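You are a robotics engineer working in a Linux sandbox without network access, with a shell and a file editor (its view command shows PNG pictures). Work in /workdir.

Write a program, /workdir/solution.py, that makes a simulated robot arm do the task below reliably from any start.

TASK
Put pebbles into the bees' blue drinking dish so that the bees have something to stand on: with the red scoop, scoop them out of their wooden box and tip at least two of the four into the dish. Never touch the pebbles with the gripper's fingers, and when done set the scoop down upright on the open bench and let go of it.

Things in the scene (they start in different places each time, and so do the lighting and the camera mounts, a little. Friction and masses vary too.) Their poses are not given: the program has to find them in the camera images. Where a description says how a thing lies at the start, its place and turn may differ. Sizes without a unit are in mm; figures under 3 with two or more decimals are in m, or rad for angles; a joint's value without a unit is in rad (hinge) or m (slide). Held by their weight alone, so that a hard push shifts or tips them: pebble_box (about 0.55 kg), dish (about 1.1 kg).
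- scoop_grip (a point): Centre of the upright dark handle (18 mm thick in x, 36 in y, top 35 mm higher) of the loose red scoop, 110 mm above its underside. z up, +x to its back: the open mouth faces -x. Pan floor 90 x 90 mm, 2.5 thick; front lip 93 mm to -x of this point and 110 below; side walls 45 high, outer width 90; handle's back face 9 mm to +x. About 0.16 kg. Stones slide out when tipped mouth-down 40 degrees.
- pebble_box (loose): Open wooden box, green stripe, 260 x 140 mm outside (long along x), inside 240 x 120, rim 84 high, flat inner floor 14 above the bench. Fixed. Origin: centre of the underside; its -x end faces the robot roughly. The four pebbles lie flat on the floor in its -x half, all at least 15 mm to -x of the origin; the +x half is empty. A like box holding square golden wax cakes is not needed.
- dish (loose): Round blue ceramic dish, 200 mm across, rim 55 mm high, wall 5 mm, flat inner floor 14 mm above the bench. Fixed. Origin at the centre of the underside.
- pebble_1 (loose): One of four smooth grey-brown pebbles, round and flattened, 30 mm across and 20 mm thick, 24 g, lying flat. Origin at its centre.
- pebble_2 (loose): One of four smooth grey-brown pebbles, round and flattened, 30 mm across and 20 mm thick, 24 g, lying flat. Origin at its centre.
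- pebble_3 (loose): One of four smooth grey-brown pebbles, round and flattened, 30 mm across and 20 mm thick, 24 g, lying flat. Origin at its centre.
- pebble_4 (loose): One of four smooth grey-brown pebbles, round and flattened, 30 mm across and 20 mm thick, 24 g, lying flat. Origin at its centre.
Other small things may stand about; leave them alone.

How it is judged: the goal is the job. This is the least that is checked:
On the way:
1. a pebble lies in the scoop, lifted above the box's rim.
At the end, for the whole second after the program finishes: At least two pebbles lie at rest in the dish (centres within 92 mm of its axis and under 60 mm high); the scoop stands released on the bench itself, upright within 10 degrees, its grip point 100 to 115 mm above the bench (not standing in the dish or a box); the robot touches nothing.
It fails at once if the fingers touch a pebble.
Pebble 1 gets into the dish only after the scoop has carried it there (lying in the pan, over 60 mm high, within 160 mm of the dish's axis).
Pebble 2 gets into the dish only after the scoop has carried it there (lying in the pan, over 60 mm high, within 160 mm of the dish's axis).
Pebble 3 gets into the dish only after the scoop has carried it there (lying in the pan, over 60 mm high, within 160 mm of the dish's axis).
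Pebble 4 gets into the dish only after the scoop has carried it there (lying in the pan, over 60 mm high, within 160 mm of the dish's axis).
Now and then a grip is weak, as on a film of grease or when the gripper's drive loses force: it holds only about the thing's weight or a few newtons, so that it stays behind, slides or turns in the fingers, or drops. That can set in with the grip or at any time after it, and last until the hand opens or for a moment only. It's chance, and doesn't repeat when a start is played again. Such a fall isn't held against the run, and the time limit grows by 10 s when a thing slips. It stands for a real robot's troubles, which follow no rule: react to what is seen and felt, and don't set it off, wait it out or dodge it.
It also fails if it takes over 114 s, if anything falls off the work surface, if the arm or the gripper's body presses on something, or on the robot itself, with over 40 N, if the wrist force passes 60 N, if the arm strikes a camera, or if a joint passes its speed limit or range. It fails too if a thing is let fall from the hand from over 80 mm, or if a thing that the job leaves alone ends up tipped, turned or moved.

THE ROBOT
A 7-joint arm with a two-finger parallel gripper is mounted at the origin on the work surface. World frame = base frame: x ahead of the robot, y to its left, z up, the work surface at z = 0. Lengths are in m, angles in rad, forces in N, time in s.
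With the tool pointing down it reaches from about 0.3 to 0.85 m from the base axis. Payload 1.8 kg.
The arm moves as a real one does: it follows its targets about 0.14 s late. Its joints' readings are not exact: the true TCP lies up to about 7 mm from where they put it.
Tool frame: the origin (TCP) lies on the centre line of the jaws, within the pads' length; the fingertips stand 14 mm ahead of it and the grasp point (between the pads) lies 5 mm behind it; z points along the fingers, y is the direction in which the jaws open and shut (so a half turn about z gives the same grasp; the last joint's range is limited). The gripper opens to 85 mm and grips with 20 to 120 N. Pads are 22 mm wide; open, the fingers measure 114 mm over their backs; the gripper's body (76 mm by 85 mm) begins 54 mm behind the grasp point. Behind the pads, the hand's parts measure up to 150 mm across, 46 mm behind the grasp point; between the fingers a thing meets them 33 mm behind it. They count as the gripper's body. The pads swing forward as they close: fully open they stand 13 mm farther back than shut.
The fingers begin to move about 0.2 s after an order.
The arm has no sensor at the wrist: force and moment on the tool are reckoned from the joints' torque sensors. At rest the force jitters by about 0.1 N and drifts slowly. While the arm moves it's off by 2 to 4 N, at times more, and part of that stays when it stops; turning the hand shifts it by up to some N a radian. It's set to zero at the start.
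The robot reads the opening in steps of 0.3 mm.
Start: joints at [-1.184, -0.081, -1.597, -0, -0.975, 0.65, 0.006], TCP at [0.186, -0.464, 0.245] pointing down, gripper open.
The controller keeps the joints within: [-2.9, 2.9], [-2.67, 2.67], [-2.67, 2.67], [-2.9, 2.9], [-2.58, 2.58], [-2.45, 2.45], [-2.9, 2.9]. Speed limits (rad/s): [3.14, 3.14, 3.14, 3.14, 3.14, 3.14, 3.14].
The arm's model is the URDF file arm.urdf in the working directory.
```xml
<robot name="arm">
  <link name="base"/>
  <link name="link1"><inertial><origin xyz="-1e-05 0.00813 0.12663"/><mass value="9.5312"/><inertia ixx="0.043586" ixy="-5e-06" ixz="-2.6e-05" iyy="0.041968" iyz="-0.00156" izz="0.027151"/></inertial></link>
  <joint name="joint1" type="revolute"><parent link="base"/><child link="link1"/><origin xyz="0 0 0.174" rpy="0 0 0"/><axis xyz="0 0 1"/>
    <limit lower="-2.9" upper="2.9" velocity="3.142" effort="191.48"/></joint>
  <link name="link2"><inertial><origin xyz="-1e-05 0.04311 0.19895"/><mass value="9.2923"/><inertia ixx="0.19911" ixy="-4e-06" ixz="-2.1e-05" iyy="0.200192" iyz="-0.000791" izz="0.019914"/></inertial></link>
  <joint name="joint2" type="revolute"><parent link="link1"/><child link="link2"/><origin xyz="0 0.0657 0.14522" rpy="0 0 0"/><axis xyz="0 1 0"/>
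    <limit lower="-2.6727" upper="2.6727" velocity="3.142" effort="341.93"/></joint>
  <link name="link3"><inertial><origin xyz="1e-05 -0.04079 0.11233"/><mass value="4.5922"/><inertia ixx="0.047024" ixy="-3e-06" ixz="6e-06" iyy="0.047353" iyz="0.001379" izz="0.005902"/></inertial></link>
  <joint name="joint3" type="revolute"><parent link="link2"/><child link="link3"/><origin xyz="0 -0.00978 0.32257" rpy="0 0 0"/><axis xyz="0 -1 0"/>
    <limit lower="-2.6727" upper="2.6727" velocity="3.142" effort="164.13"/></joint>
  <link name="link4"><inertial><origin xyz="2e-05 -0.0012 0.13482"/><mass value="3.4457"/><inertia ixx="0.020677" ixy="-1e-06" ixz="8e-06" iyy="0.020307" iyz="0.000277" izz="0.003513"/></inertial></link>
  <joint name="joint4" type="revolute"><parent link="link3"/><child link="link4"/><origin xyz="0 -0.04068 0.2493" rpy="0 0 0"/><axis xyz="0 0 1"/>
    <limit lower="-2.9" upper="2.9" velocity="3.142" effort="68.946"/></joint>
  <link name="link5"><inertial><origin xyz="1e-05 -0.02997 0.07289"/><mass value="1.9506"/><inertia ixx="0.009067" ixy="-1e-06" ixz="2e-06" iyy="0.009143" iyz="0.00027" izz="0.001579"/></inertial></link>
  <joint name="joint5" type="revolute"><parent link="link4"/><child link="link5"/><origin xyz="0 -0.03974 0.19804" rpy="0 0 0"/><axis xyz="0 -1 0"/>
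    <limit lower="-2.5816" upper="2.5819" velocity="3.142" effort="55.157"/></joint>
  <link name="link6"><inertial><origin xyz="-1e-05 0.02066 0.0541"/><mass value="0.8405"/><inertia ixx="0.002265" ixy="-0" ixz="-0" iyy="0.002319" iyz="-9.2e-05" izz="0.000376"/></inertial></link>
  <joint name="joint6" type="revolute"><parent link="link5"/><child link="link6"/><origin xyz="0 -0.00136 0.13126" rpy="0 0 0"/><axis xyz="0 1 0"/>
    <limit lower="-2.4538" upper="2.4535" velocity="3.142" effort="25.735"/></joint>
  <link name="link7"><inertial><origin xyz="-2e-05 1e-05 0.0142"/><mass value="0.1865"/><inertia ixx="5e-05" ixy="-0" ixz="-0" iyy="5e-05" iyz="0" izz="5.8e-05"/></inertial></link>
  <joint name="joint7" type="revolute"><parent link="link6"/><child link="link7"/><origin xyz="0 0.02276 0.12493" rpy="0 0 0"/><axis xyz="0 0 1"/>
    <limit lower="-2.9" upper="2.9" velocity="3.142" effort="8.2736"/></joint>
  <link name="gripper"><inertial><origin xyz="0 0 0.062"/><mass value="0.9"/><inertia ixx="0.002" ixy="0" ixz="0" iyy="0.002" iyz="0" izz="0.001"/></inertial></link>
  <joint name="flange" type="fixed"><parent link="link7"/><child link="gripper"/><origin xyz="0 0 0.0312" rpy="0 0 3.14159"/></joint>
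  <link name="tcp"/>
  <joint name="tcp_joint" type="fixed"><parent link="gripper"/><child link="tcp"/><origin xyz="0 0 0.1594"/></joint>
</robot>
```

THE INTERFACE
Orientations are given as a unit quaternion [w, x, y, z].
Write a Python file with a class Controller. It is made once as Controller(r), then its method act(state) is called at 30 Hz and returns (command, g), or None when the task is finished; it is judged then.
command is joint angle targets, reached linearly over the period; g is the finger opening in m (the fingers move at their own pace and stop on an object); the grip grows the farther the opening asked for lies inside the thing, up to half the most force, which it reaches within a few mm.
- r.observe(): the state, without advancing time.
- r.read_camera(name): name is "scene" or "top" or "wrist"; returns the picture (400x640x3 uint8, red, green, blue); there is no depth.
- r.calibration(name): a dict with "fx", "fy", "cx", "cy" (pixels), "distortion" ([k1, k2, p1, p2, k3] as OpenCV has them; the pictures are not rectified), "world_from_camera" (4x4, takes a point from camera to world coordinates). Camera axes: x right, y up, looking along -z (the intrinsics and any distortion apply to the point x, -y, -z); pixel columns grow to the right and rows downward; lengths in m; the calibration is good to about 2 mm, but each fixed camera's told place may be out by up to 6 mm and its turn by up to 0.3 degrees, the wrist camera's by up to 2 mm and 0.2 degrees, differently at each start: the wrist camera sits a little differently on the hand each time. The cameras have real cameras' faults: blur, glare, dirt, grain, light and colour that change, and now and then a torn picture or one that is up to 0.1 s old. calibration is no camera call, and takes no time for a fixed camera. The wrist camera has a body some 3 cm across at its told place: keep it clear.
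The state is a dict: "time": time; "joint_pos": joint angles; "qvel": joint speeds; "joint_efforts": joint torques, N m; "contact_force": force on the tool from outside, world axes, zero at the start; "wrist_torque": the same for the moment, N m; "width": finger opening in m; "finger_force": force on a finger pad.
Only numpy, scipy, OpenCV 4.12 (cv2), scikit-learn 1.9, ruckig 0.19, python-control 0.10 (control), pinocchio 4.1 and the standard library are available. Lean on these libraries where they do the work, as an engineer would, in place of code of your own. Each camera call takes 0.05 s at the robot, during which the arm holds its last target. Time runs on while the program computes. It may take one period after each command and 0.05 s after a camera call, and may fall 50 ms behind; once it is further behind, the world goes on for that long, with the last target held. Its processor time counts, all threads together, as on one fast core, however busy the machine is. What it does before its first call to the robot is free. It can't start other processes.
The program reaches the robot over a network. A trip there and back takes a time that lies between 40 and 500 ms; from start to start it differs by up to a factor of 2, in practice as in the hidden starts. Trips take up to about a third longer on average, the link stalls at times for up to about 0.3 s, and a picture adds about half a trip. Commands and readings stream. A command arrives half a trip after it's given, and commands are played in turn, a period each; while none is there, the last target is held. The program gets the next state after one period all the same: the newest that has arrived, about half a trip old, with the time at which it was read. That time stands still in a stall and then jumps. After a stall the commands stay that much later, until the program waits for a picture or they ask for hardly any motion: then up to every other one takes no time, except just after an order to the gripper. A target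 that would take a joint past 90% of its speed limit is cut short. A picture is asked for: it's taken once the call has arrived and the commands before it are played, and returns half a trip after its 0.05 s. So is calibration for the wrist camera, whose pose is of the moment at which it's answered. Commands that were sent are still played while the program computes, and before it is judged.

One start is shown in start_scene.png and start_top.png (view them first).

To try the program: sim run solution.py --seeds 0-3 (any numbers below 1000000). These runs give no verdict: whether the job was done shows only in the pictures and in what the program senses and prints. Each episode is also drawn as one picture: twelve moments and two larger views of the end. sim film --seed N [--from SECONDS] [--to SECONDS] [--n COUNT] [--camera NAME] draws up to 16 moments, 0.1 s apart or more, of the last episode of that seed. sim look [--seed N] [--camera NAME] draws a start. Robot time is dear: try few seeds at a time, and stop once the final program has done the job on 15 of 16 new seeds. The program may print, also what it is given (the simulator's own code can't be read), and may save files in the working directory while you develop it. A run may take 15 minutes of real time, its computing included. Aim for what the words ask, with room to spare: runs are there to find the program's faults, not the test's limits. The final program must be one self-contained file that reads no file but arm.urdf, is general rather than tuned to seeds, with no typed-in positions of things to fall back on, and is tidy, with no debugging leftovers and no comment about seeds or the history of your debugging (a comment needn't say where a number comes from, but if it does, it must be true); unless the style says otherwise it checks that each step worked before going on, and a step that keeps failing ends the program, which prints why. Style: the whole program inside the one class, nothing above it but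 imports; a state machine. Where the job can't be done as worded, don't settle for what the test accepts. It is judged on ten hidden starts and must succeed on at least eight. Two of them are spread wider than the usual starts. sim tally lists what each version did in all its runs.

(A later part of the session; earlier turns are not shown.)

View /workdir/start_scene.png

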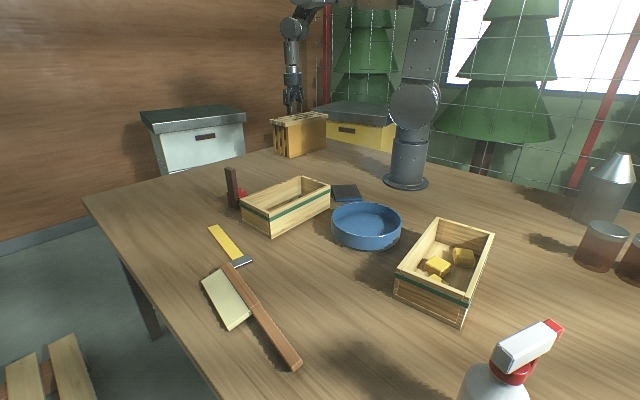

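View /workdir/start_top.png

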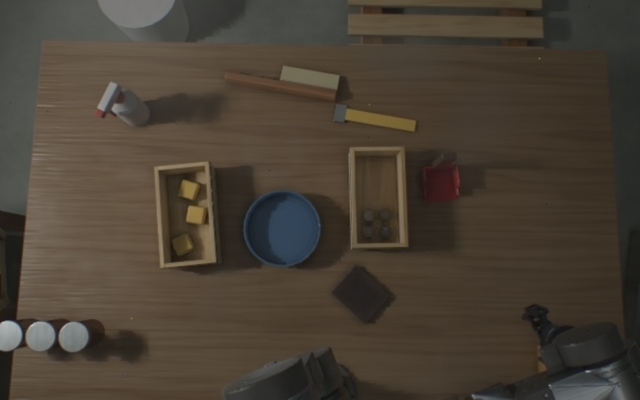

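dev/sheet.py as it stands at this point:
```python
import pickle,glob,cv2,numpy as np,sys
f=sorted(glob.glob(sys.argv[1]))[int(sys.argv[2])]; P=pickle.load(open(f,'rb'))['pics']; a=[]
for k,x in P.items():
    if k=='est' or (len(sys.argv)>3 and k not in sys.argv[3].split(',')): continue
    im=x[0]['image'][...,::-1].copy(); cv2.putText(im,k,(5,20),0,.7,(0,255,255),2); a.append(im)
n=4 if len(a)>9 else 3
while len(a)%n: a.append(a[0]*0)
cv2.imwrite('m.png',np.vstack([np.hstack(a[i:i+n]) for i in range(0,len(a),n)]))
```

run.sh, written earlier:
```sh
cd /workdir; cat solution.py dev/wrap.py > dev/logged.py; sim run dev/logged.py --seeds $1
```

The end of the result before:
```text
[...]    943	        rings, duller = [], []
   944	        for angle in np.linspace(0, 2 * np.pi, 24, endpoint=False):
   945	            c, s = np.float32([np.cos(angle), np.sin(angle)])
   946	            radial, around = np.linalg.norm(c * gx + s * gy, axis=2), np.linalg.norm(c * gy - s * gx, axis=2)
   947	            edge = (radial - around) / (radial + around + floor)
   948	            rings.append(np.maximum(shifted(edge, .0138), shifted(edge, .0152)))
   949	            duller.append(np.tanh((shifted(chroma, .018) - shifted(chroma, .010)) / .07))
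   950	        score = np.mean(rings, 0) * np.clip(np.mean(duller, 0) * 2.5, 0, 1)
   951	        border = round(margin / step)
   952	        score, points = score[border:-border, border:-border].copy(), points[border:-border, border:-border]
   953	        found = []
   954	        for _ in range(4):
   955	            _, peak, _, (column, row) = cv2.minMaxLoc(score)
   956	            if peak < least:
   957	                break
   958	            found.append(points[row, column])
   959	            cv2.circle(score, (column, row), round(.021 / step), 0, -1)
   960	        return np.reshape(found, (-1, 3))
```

```bash
cd /workdir && ls dev data | head -120; cat dev/run.sh dev/wrap.py; cat dev/t14.py; sim tally | tail -30
```

```bash
cd /workdir && cat dev/mj5.py; ls -t dev/mj*
```

```text
data:
cap_1799216193.587.pkl
cap_1799216195.194.pkl
e1_1799216721.3.pkl
e1_1799216777.0.pkl
e1_1799216856.6.pkl
e2_1799217425.5.pkl
e2_1799217459.5.pkl
r_1799218881.6.pkl
r_1799218901.2.pkl
r_1799218914.2.pkl
r_1799219002.7.pkl
r_1799219547.3.pkl
r_1799219562.4.pkl
r_1799219579.2.pkl
r_1799219581.4.pkl
r_1799219820.2.pkl
r_1799219840.0.pkl
r_1799219853.3.pkl
r_1799219858.7.pkl
r_1799220076.2.pkl
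r_1799220089.8.pkl
r_1799220108.3.pkl
r_1799220250.8.pkl
r_1799220977.7.pkl
r_1799220977.7.pkl.npy
r_1799221305.4.pkl
r_1799221720.4.pkl
r_1799221720.4.pkl.npy
r_1799221762.7.pkl
r_1799221895.0.pkl
r_1799222161.3.pkl
r_1799222193.0.pkl
r_1799222260.6.pkl
r_1799222268.8.pkl
r_1799223199.1.pkl
r_1799223214.2.pkl
r_1799225174.4.pkl
r_1799225192.6.pkl
r_1799225339.4.pkl
r_1799225356.8.pkl

dev:
base.py
cap.py
exp1.py
exp2.py
exp2_tail.py
inj.py
inj.sh
injected_1.py
injected_19.py
injected_2.py
injected_3.py
injected_4.py
k.py
l_102.py
l_211.py
l_5.py
l_7.py
logged.py
mj.py
mj2.py
mj3.py
mj4.py
mj5.py
plot.py
run.sh
sheet.py
t1.py
t10.py
t11.py
t12.py
t13.py
t14.py
t2.py
t3.py
t4.py
t5.py
t6.py
t7.py
t8.py
t9.py
t_side.py
t_slow.py
t_weak.py
top.py
v2.py
v3.py
v4.py
vis.py
wrap.py
cd /workdir; cat solution.py dev/wrap.py > dev/logged.py; sim run dev/logged.py --seeds $1

_Base=Controller
class Controller(_Base):
    def __init__(s,r):
        s._log=[]; s._pics={}; super().__init__(r)
    def _keep(s,v,name):
        s._pics[f"{name}{s.state} {s.sensed['time']:.1f}"]=({k:x for k,x in v.items()},dict(s.sensed),None if s.hold is None else s.hold.copy(),dict(box=s.box,dish=s.dish,scoop=s.scoop,side=s.side))
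    def look(s):
        v=yield from super().look(); s._keep(v,''); return v
    def look_from_top(s):
        v=super().look_from_top(); s._keep(v,'T'); return v
    def act(s,st):
        import pickle,time
        out=super().act(st); s._log.append((dict(st),s.q.copy(),s.opening,s.state))
        if out is None or (st['time']>111 and not hasattr(s,'_d')):
            s._d=1; n=f'data/r_{time.time():.1f}.pkl'; print('LOG',n); pickle.dump(dict(log=s._log,pics=s._pics,box=s.box),open(n,'wb'))
        return out
    def track_box(s,v):
        ok=super().track_box(v); print('   box',(s.box_shift()*1e3).round(1),round(np.degrees(s.heading(s.box)-s.heading(s.box_home)),1)); return ok
import sys; sys.path.insert(0,'.'); sys.path.insert(0,'dev')
from t4 import *
peaks=[]; mm=cv2.minMaxLoc
def spy(a):
    r=mm(a); peaks.append(round(r[1],2)); return r
cv2.minMaxLoc=spy
def sc(*a):
    peaks.clear(); p=c.find_pebbles(*a,-1); return list(peaks),p
for f in ('1799225356.8','1799225339.4','1799223199.1','1799223214.2','1799222193.0'):
    D=pickle.load(open(f'data/r_{f}.pkl','rb')); print(f); n=0
    for k,(v,st,hold,o) in D['pics'].items():
        if k.startswith('pour'):
            n+=1
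            if n>1: s,p=sc(v,c.pose(*o['dish'],.024),.09,.09); print(' ',k,s,((p[:,:2]-o['dish'])*1e3).round().tolist())
        if k.startswith('enter') and st['time']>25:
            B=c.fit_box(v,D['box'],.04,v['hand']@hold)[0]; s,p=sc(v,B@c.pose(-.06,0,.024),.05,.048); print(' ',k,s,(c.apply(np.linalg.inv(B),p)[:,:2]*1e3).round().tolist())
versions 1-10: 28 runs
version 11, dev/t_side.py: 1 runs, on seeds 16; peak wrist force 15 N, highest fall 21 mm, largest shift of a thing to be left alone 8 mm
version 12, dev/t_slow.py: 1 runs, on seeds 1; peak wrist force 12 N, highest fall 22 mm, largest shift of a thing to be left alone 30 mm
version 13, dev/t_weak.py: 1 runs, on seeds 17; peak wrist force 14 N, highest fall 26 mm, largest shift of a thing to be left alone 9 mm
version 14, dev/injected_19.py: 1 runs, on seeds 19; peak wrist force 57 N, highest fall 50 mm, largest shift of a thing to be left alone 8 mm
version 15, solution.py: 8 runs, on seeds 100-107; peak wrist force 61 N, highest fall 28 mm, largest shift of a thing to be left alone 22 mm
version 16, dev/logged.py: 1 runs, on seeds 102; peak wrist force 14 N, highest fall 22 mm, largest shift of a thing to be left alone 31 mm
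version 17, dev/t_slow.py: 1 runs, on seeds 0; peak wrist force 13 N, highest fall 24 mm, largest shift of a thing to be left alone 44 mm
version 18, solution.py: 16 runs, on seeds 200-215; peak wrist force 16 N, highest fall 44 mm, largest shift of a thing to be left alone 34 mm
version 19, dev/l_7.py: 1 runs, on seeds 7; peak wrist force 15 N, highest fall 19 mm, largest shift of a thing to be left alone 0 mm
version 20, dev/l_5.py: 1 runs, on seeds 5; peak wrist force 16 N, highest fall 26 mm, largest shift of a thing to be left alone 0 mm
version 21, dev/l_211.py: 1 runs, on seeds 211; peak wrist force 14 N, highest fall 27 mm, largest shift of a thing to be left alone 4 mm
version 22, dev/l_102.py: 1 runs, on seeds 102; peak wrist force 14 N, highest fall 19 mm, largest shift of a thing to be left alone 3 mm
The program as it stands hasn't run.
```

```text
import sys; sys.path.insert(0,'dev')
from mj4 import *
def run(seed):
    s=S(seed); n=sweep(s,T=1.6)
    if n>=2: return None
    f=lambda: (np.c_[s.peb()[:,:2]-s.d.qpos[5:7],s.peb()[:,2]]*1e3).round().astype(int).tolist()
    a=f(); o=s.shift(); p=s.peb(); L=lane2(p[p[:,2]<.05,1]-s.d.qpos[6],.015); n2=sweep(s,**ST['15b'])
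    return seed,n,n2,round(L*1e3),'mu',s.m.geom_friction[[0,1,-1],0].round(2).tolist(),round(o*1e3),round((s.shift()-o)*1e3),'yaw',round(s.d.qpos[11]*115,1),a,f()
if __name__=='__main__':
    with Pool(4) as p:
        for x in p.map(run,range(400),4):
            if x: print(*x)
dev/mj5.py
dev/mj4.py
dev/mj.py
dev/mj3.py
dev/mj2.py
```

```bash
cd /workdir && cat dev/mj4.py; cat dev/mj3.py; python dev/t14.py; python dev/sheet.py data/r_1799225356.8.pkl 0
```

View /workdir/m.png

```text
import sys; sys.path.insert(0,'dev')
from mj import *
import copy
def lane(y,L,w=.015):
    ls=np.linspace(-L,L,31); d=abs(y[None]-ls[:,None]); jam=np.clip(1-abs(d-.0435)/w,0,1)
    return ls[(np.clip((.036-d)/.009,0,1).sum(1)-1.5*jam.sum(1)-10*abs(ls)).argmax()]
def lane2(y,L):
    ls=np.linspace(-L,L,31); d=abs(y[None]-ls[:,None]); jam=np.clip(1-(abs(d-.0435)/.0165)**2,0,1)
    return ls[(.3*np.minimum(np.clip((.036-d)/.009,0,1).sum(1),2)-jam.max(1)-.3*jam.sum(1)-2*abs(ls)).argmax()]
def sweep(s,f=None,T=.7,wig=0,tip=.07,retry=0):
    s.K[0]=2500; s.K[1]=2500; o=s.shift(); p=s.peb(); p=p[p[:,2]<.05]; y=s.d.qpos[6]+(f(p[:,1]-s.d.qpos[6]+s.rng.normal(size=len(p))*.0015) if f else 0)
    s.go(.6,x=o+.004,y=y,z=max(.03,s.c[2]),tip=tip); s.go(.8,z=.0137)
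    if wig:
        s.go(1,x=o-.097); c=s.d.qpos[6]
        for i in range(1,5): s.go(.35,x=o-.097-.022*i/4,y=np.clip(y+wig*(-1)**i,c-.016,c+.016))
    else: s.go(T,x=o-.119)
    s.go(.4); s.go(.4,x=o-.107,z=.017,tip=.02); s.go(1,z=.044,tip=-.22); s.go(.6,z=.12,x=o-.09); return s.count()
ST={'12slow':dict(f=lambda y:lane(y,.012),T=2),'15slow':dict(f=lambda y:lane(y,.015),T=2),'15b':dict(f=lambda y:lane2(y,.015),T=2),'16b':dict(f=lambda y:lane2(y,.0165),T=2),
'15bfast':dict(f=lambda y:lane2(y,.015),T=.7),'15bwig':dict(f=lambda y:lane2(y,.015),wig=.008),'15bflat':dict(f=lambda y:lane2(y,.015),T=2,tip=.02),'15bsteep':dict(f=lambda y:lane2(y,.015),T=2,tip=.2)}
def run2(seed):
    s=S(seed); n=sweep(s,T=1.6)
    if n>=2: return None
    out=[n]
    for k,kw in ST.items():
        t=copy.copy(s); t.d=copy.copy(s.d); t.c=s.c.copy(); t.f=s.f.copy(); out.append(sweep(t,**kw))
    return out
if __name__=='__main__':
    with Pool(4) as p: r=np.array([x for x in p.map(run2,range(400),4) if x])
    print(len(r),np.bincount(r[:,0]))
    for i,k in enumerate(ST): print(k,np.bincount(r[:,i+1],minlength=5))
import sys; sys.path.insert(0,'dev')
from mj import *
def lane(y):
    ls=np.linspace(-.012,.012,25); d=abs(y[None]-ls[:,None]); jam=np.clip(1-abs(d-.0435)/.015,0,1)
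    sc=np.clip((.036-d)/.009,0,1).sum(1)-1.5*jam.sum(1)-10*abs(ls); i=sc.argmax(); return ls[i],jam[i].sum()
def sweep(s,stop=None,skip=None,T=.7,end=-.118):
    s.K[0]=2500; s.K[1]=2500
    s.go(.3,x=.004,y=0,z=.03,tip=.07); s.go(.6,z=.0137)
    if stop is None: s.go(T,x=end); s.go(.4)
    else:
        s.go(T,x=stop); s.go(.6); p=s.peb()+s.rng.normal(size=(4,3))*.0015; on=p[:,0]>stop+.006; y,j=lane(p[~on,1])
        if skip is not None and on.sum()>=2 and j>skip: end=stop
        else: s.go(.5,y=y); s.go(.9,x=end); s.go(.2)
    s.go(1,z=.044,tip=-.22,x=end+.008); s.go(.6,z=.12,x=-.09); return s.count(),s.shift()
def run3(a): return sweep(S(a[0]),**a[1])
if __name__=='__main__':
    with Pool(4) as p:
        for kw in [dict(),dict(T=.9),dict(stop=-.094),dict(stop=-.094,T=.55),dict(stop=-.094,skip=.15),dict(stop=-.094,skip=.15,T=.55),dict(stop=-.094,skip=-1,T=.55)]:
            r=np.array(p.map(run3,[(i,kw) for i in range(100)])); print(kw,np.bincount(r[:,0].astype(int),minlength=5),'shift',np.round(np.percentile(-r[:,1],[50,90,100])*1e3,1),'>5mm',(r[:,1]<-.005).sum(),flush=True)
1799225356.8
  enter_box 36.9 [0.39, 0.39, 0.35, 0.28] [[-45.0, -18.0], [-101.0, -43.0], [-102.0, -12.0], [-104.0, 35.0]]
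  enter_box 38.5 [0.42, 0.34, 0.24, 0.11] [[-99.0, -44.0], [-96.0, -14.0], [-97.0, 28.0], [-34.0, 31.0]]
  pour 61.9 [0.68, 0.24, 0.22, 0.19] [[0.0, 56.0], [39.0, -55.0], [74.0, 89.0], [8.0, 36.0]]
  pour 63.5 [0.63, 0.38, 0.27, 0.12] [[-1.0, 56.0], [6.0, 36.0], [19.0, -80.0], [79.0, 88.0]]
1799225339.4
  enter_box 31.2 [0.5, 0.49, 0.47, 0.16] [[-101.0, 8.0], [-101.0, -34.0], [-101.0, 40.0], [-67.0, 40.0]]
  enter_box 32.6 [0.57, 0.52, 0.5, 0.17] [[-100.0, 8.0], [-100.0, 40.0], [-101.0, -33.0], [-32.0, -29.0]]
  pour 56.3 [0.68, 0.68, 0.52, 0.21] [[-2.0, 48.0], [-56.0, 59.0], [-47.0, -2.0], [58.0, -34.0]]
1799223199.1
  enter_box 30.4 [0.35, 0.27, 0.23, 0.23] [[-94.0, 40.0], [-20.0, 2.0], [-94.0, -45.0], [-93.0, -13.0]]
  enter_box 31.9 [0.42, 0.37, 0.22, 0.12] [[-92.0, -13.0], [-91.0, -45.0], [-90.0, 35.0], [-110.0, 45.0]]
  pour 50.5 [0.64, 0.58, 0.53, 0.27] [[-12.0, 46.0], [23.0, 51.0], [-52.0, 33.0], [81.0, 85.0]]
1799223214.2
  enter_box 31.4 [0.37, 0.34, 0.33, 0.15] [[-96.0, 13.0], [-91.0, -17.0], [-95.0, 42.0], [-40.0, -17.0]]
  enter_box 32.9 [0.62, 0.54, 0.36, 0.21] [[-91.0, -17.0], [-95.0, 12.0], [-94.0, 38.0], [-60.0, -9.0]]
  pour 52.5 [0.69, 0.62, 0.54, 0.43] [[69.0, 33.0], [18.0, 36.0], [-46.0, 53.0], [-1.0, 81.0]]
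1799222193.0
  enter_box 27.4 [0.39, 0.38, 0.37, 0.19] [[-110.0, -14.0], [-109.0, -44.0], [-110.0, 18.0], [-11.0, -42.0]]
  enter_box 28.2 [0.38, 0.37, 0.37, 0.19] [[-110.0, -12.0], [-110.0, 18.0], [-110.0, -45.0], [-10.0, -40.0]]
  pour 45.6 [0.69, 0.6, 0.47, 0.25] [[6.0, 75.0], [-32.0, 48.0], [-50.0, 0.0], [60.0, -29.0]]
```

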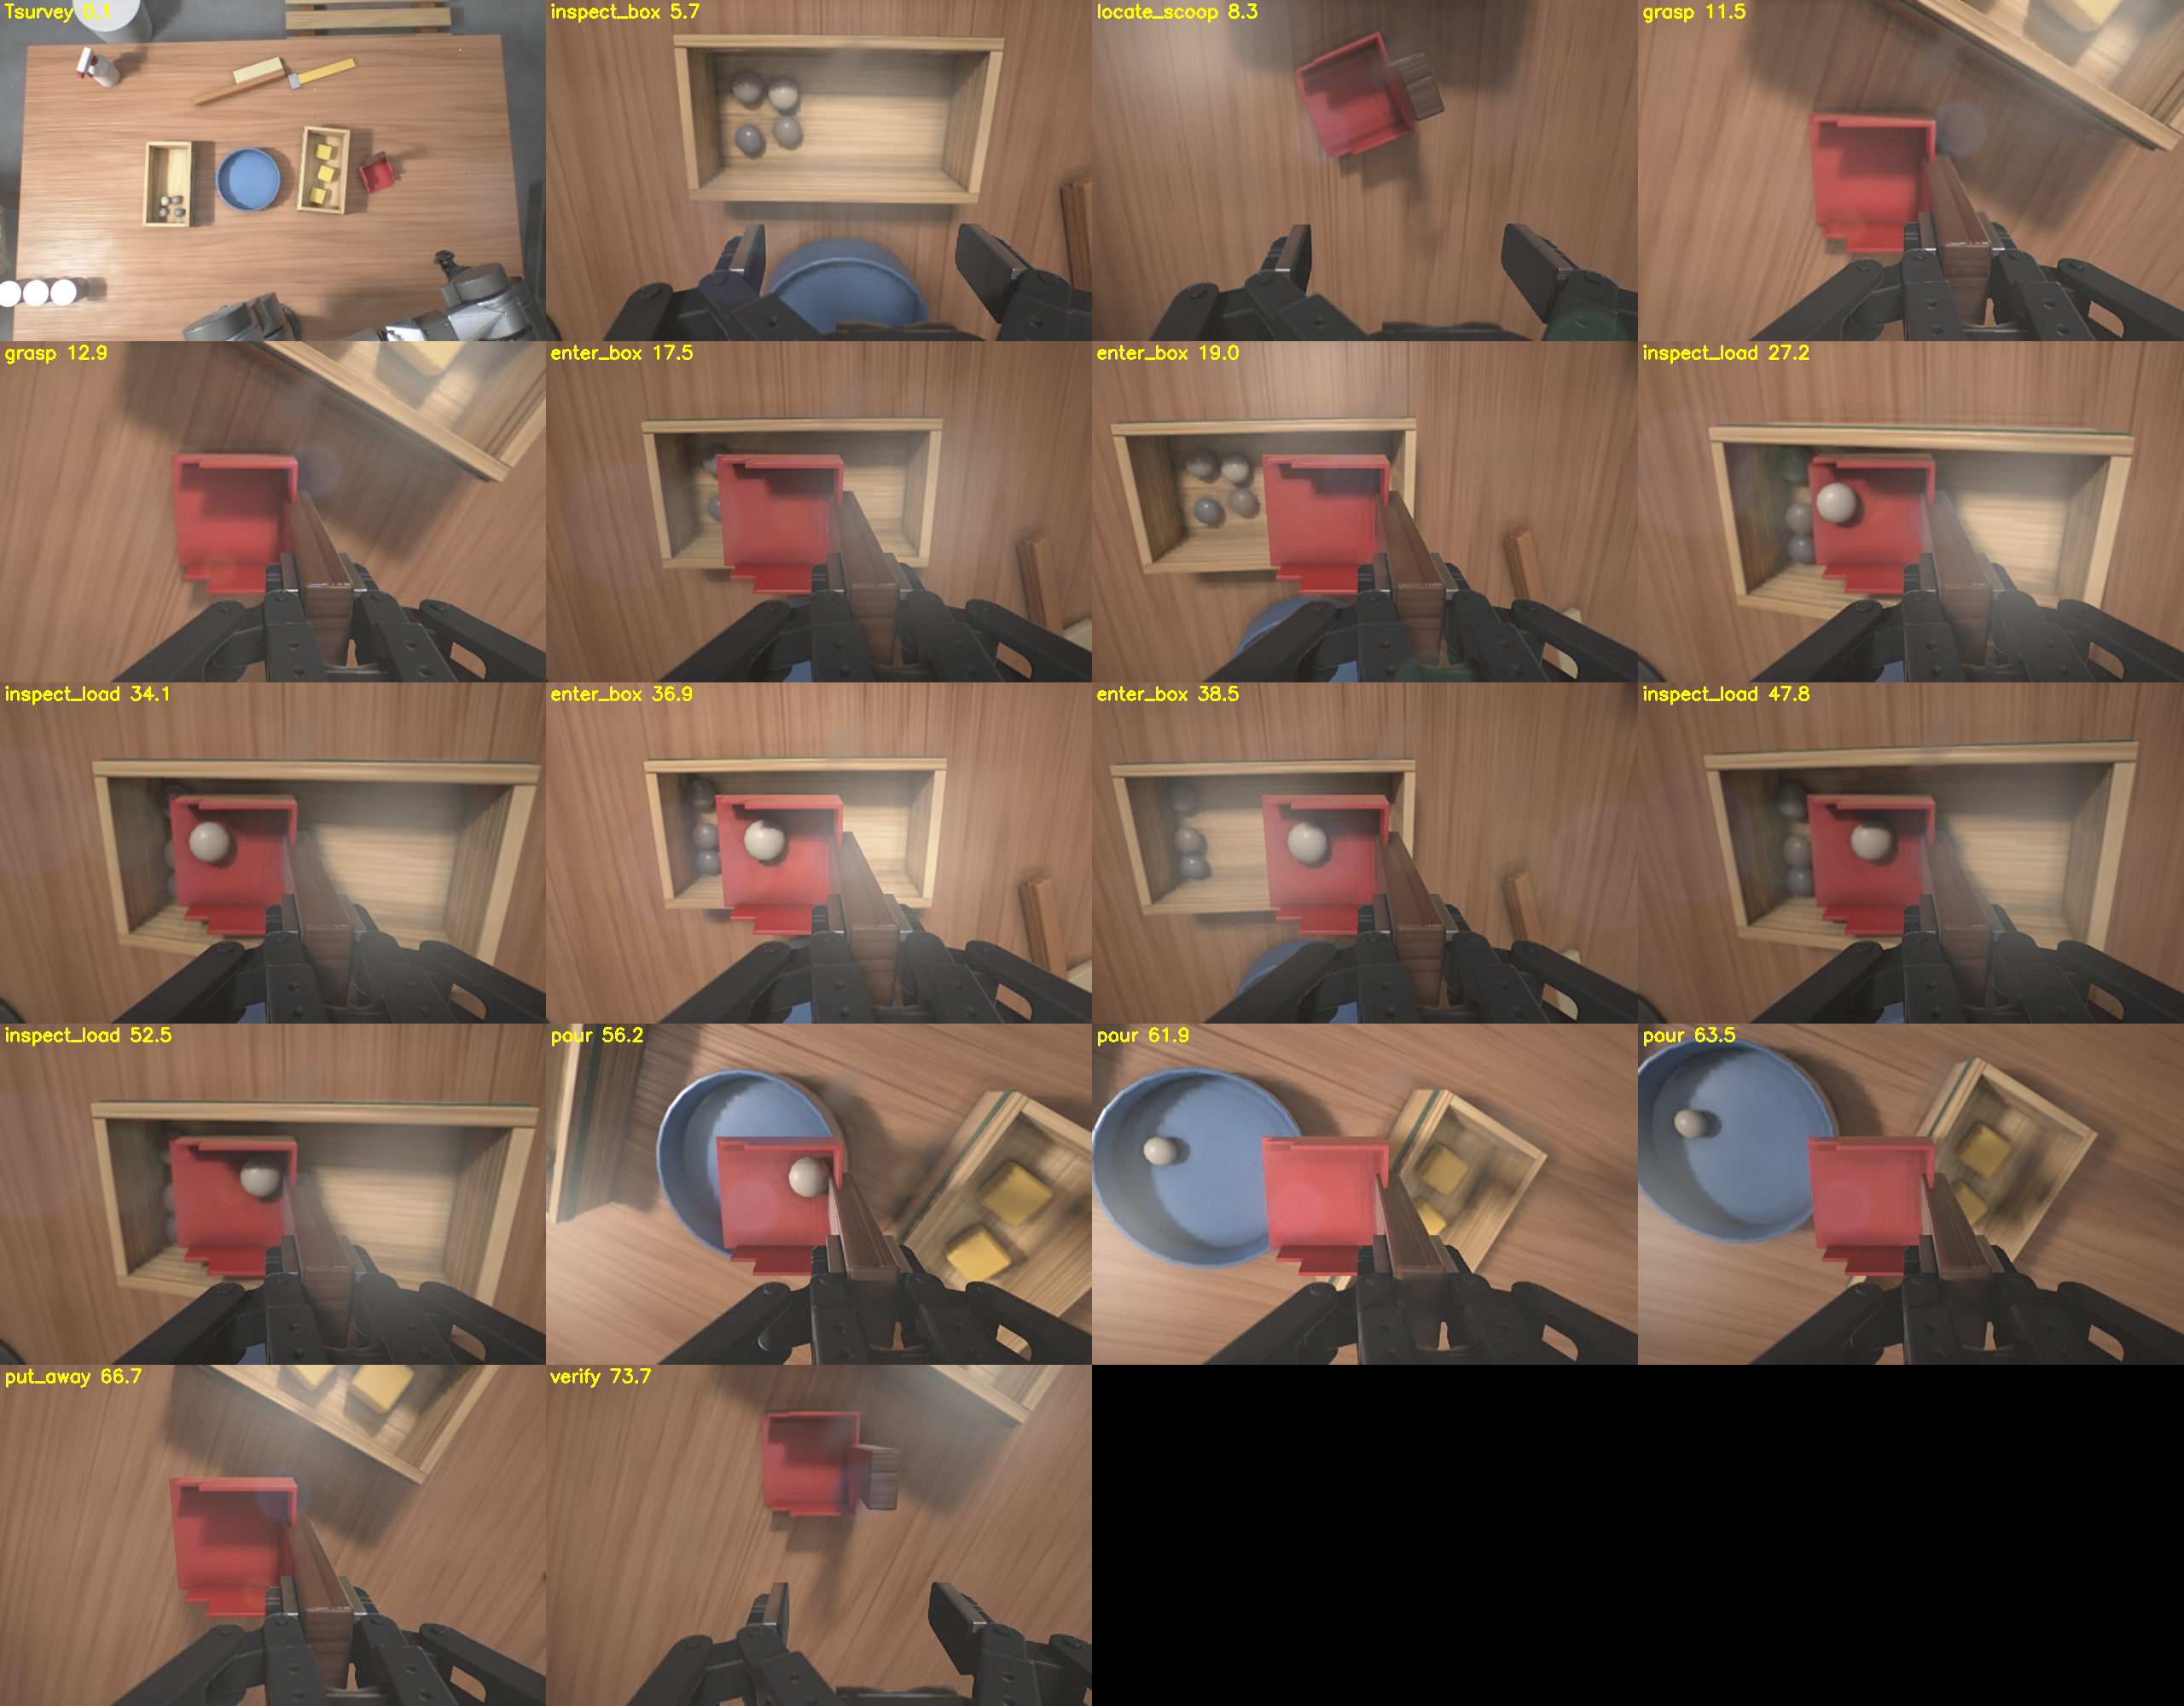

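```bash
cd /workdir && cat dev/mj.py; cat > dev/mj6.py <<'E'
import sys; sys.path.insert(0,'dev')
from mj4 import *
def sweep2(s,f=None,T=2,end=-.119,back=.012,hold=.4,lift=0,wig=0):
    s.K[0]=2500; s.K[1]=2500; o=s.shift(); p=s.peb(); p=p[p[:,2]<.05]; c=s.d.qpos[6]; y=c+(f(p[:,1]-c+s.rng.normal(size=len(p))*.002) if f else 0)+s.rng.normal()*.001
    s.go(.6,x=o+.004,y=np.clip(y,c-.011,c+.011),z=max(.03,s.c[2]),tip=.07); s.go(.8,z=.0137); s.go(.4,y=y)
    s.go(T,x=o+end); s.go(hold)
    if wig:
        for k in (1,-1): s.go(.5,y=c+k*wig*np.sign(c-y))
    s.go(.4,x=o+end+back,z=.017,tip=.02); s.go(1,z=.044,tip=-.22); s.go(.6,z=.12,x=o-.09); return s.count()
ST={}
for nm,f in (('12',lambda y:lane(y,.012)),('15',lambda y:lane(y,.015)),('16b',lambda y:lane2(y,.016))):
    for end,back in ((-.119,.012),(-.125,.012),(-.125,0),(-.133,.012),(-.133,0)): ST[f'{nm} {end} {back}']=dict(f=f,end=end,back=back)
def run(seed):
    s=S(seed); n=sweep(s,T=1.6)
    if n>=2: return None
    out=[n]
    for k,kw in ST.items():
        t=copy.copy(s); t.d=copy.copy(s.d); t.c=s.c.copy(); t.f=s.f.copy(); out.append(sweep2(t,**kw))
    return out
if __name__=='__main__':
    with Pool(4) as p: r=np.array([x for x in p.map(run,range(700),4) if x])
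    print(len(r),np.bincount(r[:,0]))
    for i,k in enumerate(ST): print(k,np.bincount(r[:,i+1],minlength=5))
E
time python dev/mj6.py
```

```text
import mujoco, numpy as np, sys
from multiprocessing import Pool
def bx(lo,hi,extra=''):
    lo,hi=np.array(lo),np.array(hi); return f'<geom type="box" pos="{" ".join(map(str,(lo+hi)/2))}" size="{" ".join(map(str,(hi-lo)/2))}" {extra}/>'
def build(rng,peb,bevel):
    mu=rng.uniform(.2,.6); mus=rng.uniform(.35,.6); mub=rng.uniform(.4,.7)
    fs=f'friction="{mus} .005 .0001"'
    sc=''.join(bx(*b,fs) for b in [((.007 if bevel else 0,-.045,0),(.09,.045,.0025)),((.007,-.045,0),(.027,-.042,.024)),((.007,.042,0),(.027,.045,.024)),((.027,-.045,0),(.09,-.042,.045)),((.027,.042,0),(.09,.045,.045)),((.087,-.045,0),(.09,.045,.045)),((.084,-.018,.01),(.102,.018,.145))])
    if bevel: sc+=f'<geom type="mesh" mesh="w" {fs}/>'
    fb=f'friction="{mus} .005 .0001"'
    box=''.join(bx(*b,fb+' mass=".11"') for b in [((-.13,-.07,0),(.13,.07,.014)),((-.13,-.07,.014),(-.12,.07,.084)),((.12,-.07,.014),(.13,.07,.084)),((-.12,-.07,.014),(.12,-.06,.084)),((-.12,.06,.014),(.12,.07,.084))])
    P=''.join(f'<body pos="{x} {y} .0241"><freejoint/><geom type="ellipsoid" size=".015 .015 .01" mass=".024" condim="3" friction="{mu} .003 .0001"/></body>' for x,y in peb)
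    v=' '.join(f'{x} {y} {z}' for y in(-.045,.045) for x,z in((0,0),(0,.0008),(.007,0),(.007,.0025)))
    return mujoco.MjModel.from_xml_string(f'''<mujoco><option timestep=".001" cone="elliptic" impratio="5" integrator="implicitfast"/><default><geom solref=".005 1" solimp=".95 .99 .001"/></default><asset><mesh name="w" vertex="{v}"/></asset><worldbody><geom type="plane" size="1 1 1" friction="{mub}"/>
<body name="s" gravcomp="1"><inertial pos=".09 0 .1" mass="3" diaginertia=".05 .05 .05"/><joint type="slide" axis="1 0 0"/><joint type="slide" axis="0 1 0"/><joint type="slide" axis="0 0 1"/><joint axis="0 0 1"/><joint axis="0 -1 0"/>{sc}</body>
<body name="b"><freejoint/>{box}</body>{P}</worldbody></mujoco>''')
class S:
    def __init__(s,seed):
        rng=s.rng=np.random.default_rng(seed)
        peb=np.array([(-.052,.022),(-.052,-.022),(-.09,.02),(-.09,-.02)])+rng.uniform(-1,1,(4,2))*[.005,.007]
        s.m=build(rng,peb,seed%2); s.d=mujoco.MjData(s.m); s.c=np.array([0,0,.03,0,.09]); s.d.qpos[:5]=s.c; s.f=s.c.copy()
        s.err=np.array([rng.normal()*.0015,rng.normal()*.0015,rng.normal()*.0003,rng.normal()*.01,0]); s.K=np.array([800,1000,5000,100,200]); s.m.dof_damping[:5]=[60,70,200,3,4]; s.fmax=0
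    def go(s,t,lin=False,**k):
        a=s.c.copy(); b=a.copy()
        for n,v in k.items(): b['x y z yaw tip'.split().index(n)]=v
        n=int(t/.001)
        for i in range(1,n+1):
            u=i/n; u=u if lin else u**3*(10-15*u+6*u*u); s.c=a+(b-a)*u; old=s.f.copy(); s.f+=(s.c-s.f)*.001/.06
            s.d.qfrc_applied[:5]=s.K*(s.f+s.err-s.d.qpos[:5])+s.m.dof_damping[:5]*(s.f-old)/.001; mujoco.mj_step(s.m,s.d)
    def peb(s): return s.d.qpos[12:].reshape(4,7)[:,:3].copy()
    def count(s): return int((s.peb()[:,2]>s.d.qpos[2]-.03).sum())
    def shift(s): return s.d.qpos[5]
def one(s,T=2.,tip=.09,y=0,end=-.124,z=.0137,back=-.2,wig=0,yawwig=0,x0=0.,lift=.8):
    o=s.shift()
    s.go(.5,x=x0+o,y=y,z=max(.03,s.c[2]),tip=tip,yaw=0); s.go(.6,z=z); s.go(T,x=end+o); s.go(.2)
    if wig:
        for k in (1,-1,1,-1,0): s.go(.3,y=y+k*wig)
    if yawwig:
        for k in (1,-1,1,-1,0): s.go(.3,yaw=k*yawwig)
    s.go(lift,z=.014+.1*np.sin(-back)+.006,tip=back,x=end+o+.006); s.go(.8,z=.12,x=end+o+.02); return s.count()
def run(a):
    seed,kw=a; s=S(seed); n=one(s,**kw); return n,s.shift()
if __name__=='__main__':
    with Pool(4) as p:
        for kw in eval(sys.argv[1]):
            r=np.array(p.map(run,[(i,kw) for i in range(40)])); print(kw,'blunt',np.bincount(r[::2,0].astype(int),minlength=5),'bevel',np.bincount(r[1::2,0].astype(int),minlength=5),'shift',np.round(np.percentile(-r[:,1],[50,100])*1e3,1),flush=True)
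49 [ 5 44]
12 -0.119 0.012 [ 7 23 10  6  3]
12 -0.125 0.012 [ 9 15  8 16  1]
12 -0.125 0 [ 3 13  4 23  6]
12 -0.133 0.012 [ 7 12  8 19  3]
12 -0.133 0 [ 4  8  5 25  7]
15 -0.119 0.012 [ 8 22  8 10  1]
15 -0.125 0.012 [ 8 15  5 17  4]
15 -0.125 0 [ 3 15  3 23  5]
15 -0.133 0.012 [ 7 17 10 13  2]
15 -0.133 0 [ 4 11  8 20  6]
16b -0.119 0.012 [ 8 16 14  9  2]
16b -0.125 0.012 [ 6 17  6 18  2]
16b -0.125 0 [ 4 12  3 25  5]
16b -0.133 0.012 [ 7 11  9 22  0]
16b -0.133 0 [ 1 13  2 28  5]

real	8m16.452s
user	31m52.116s
sys	0m0.562s
```

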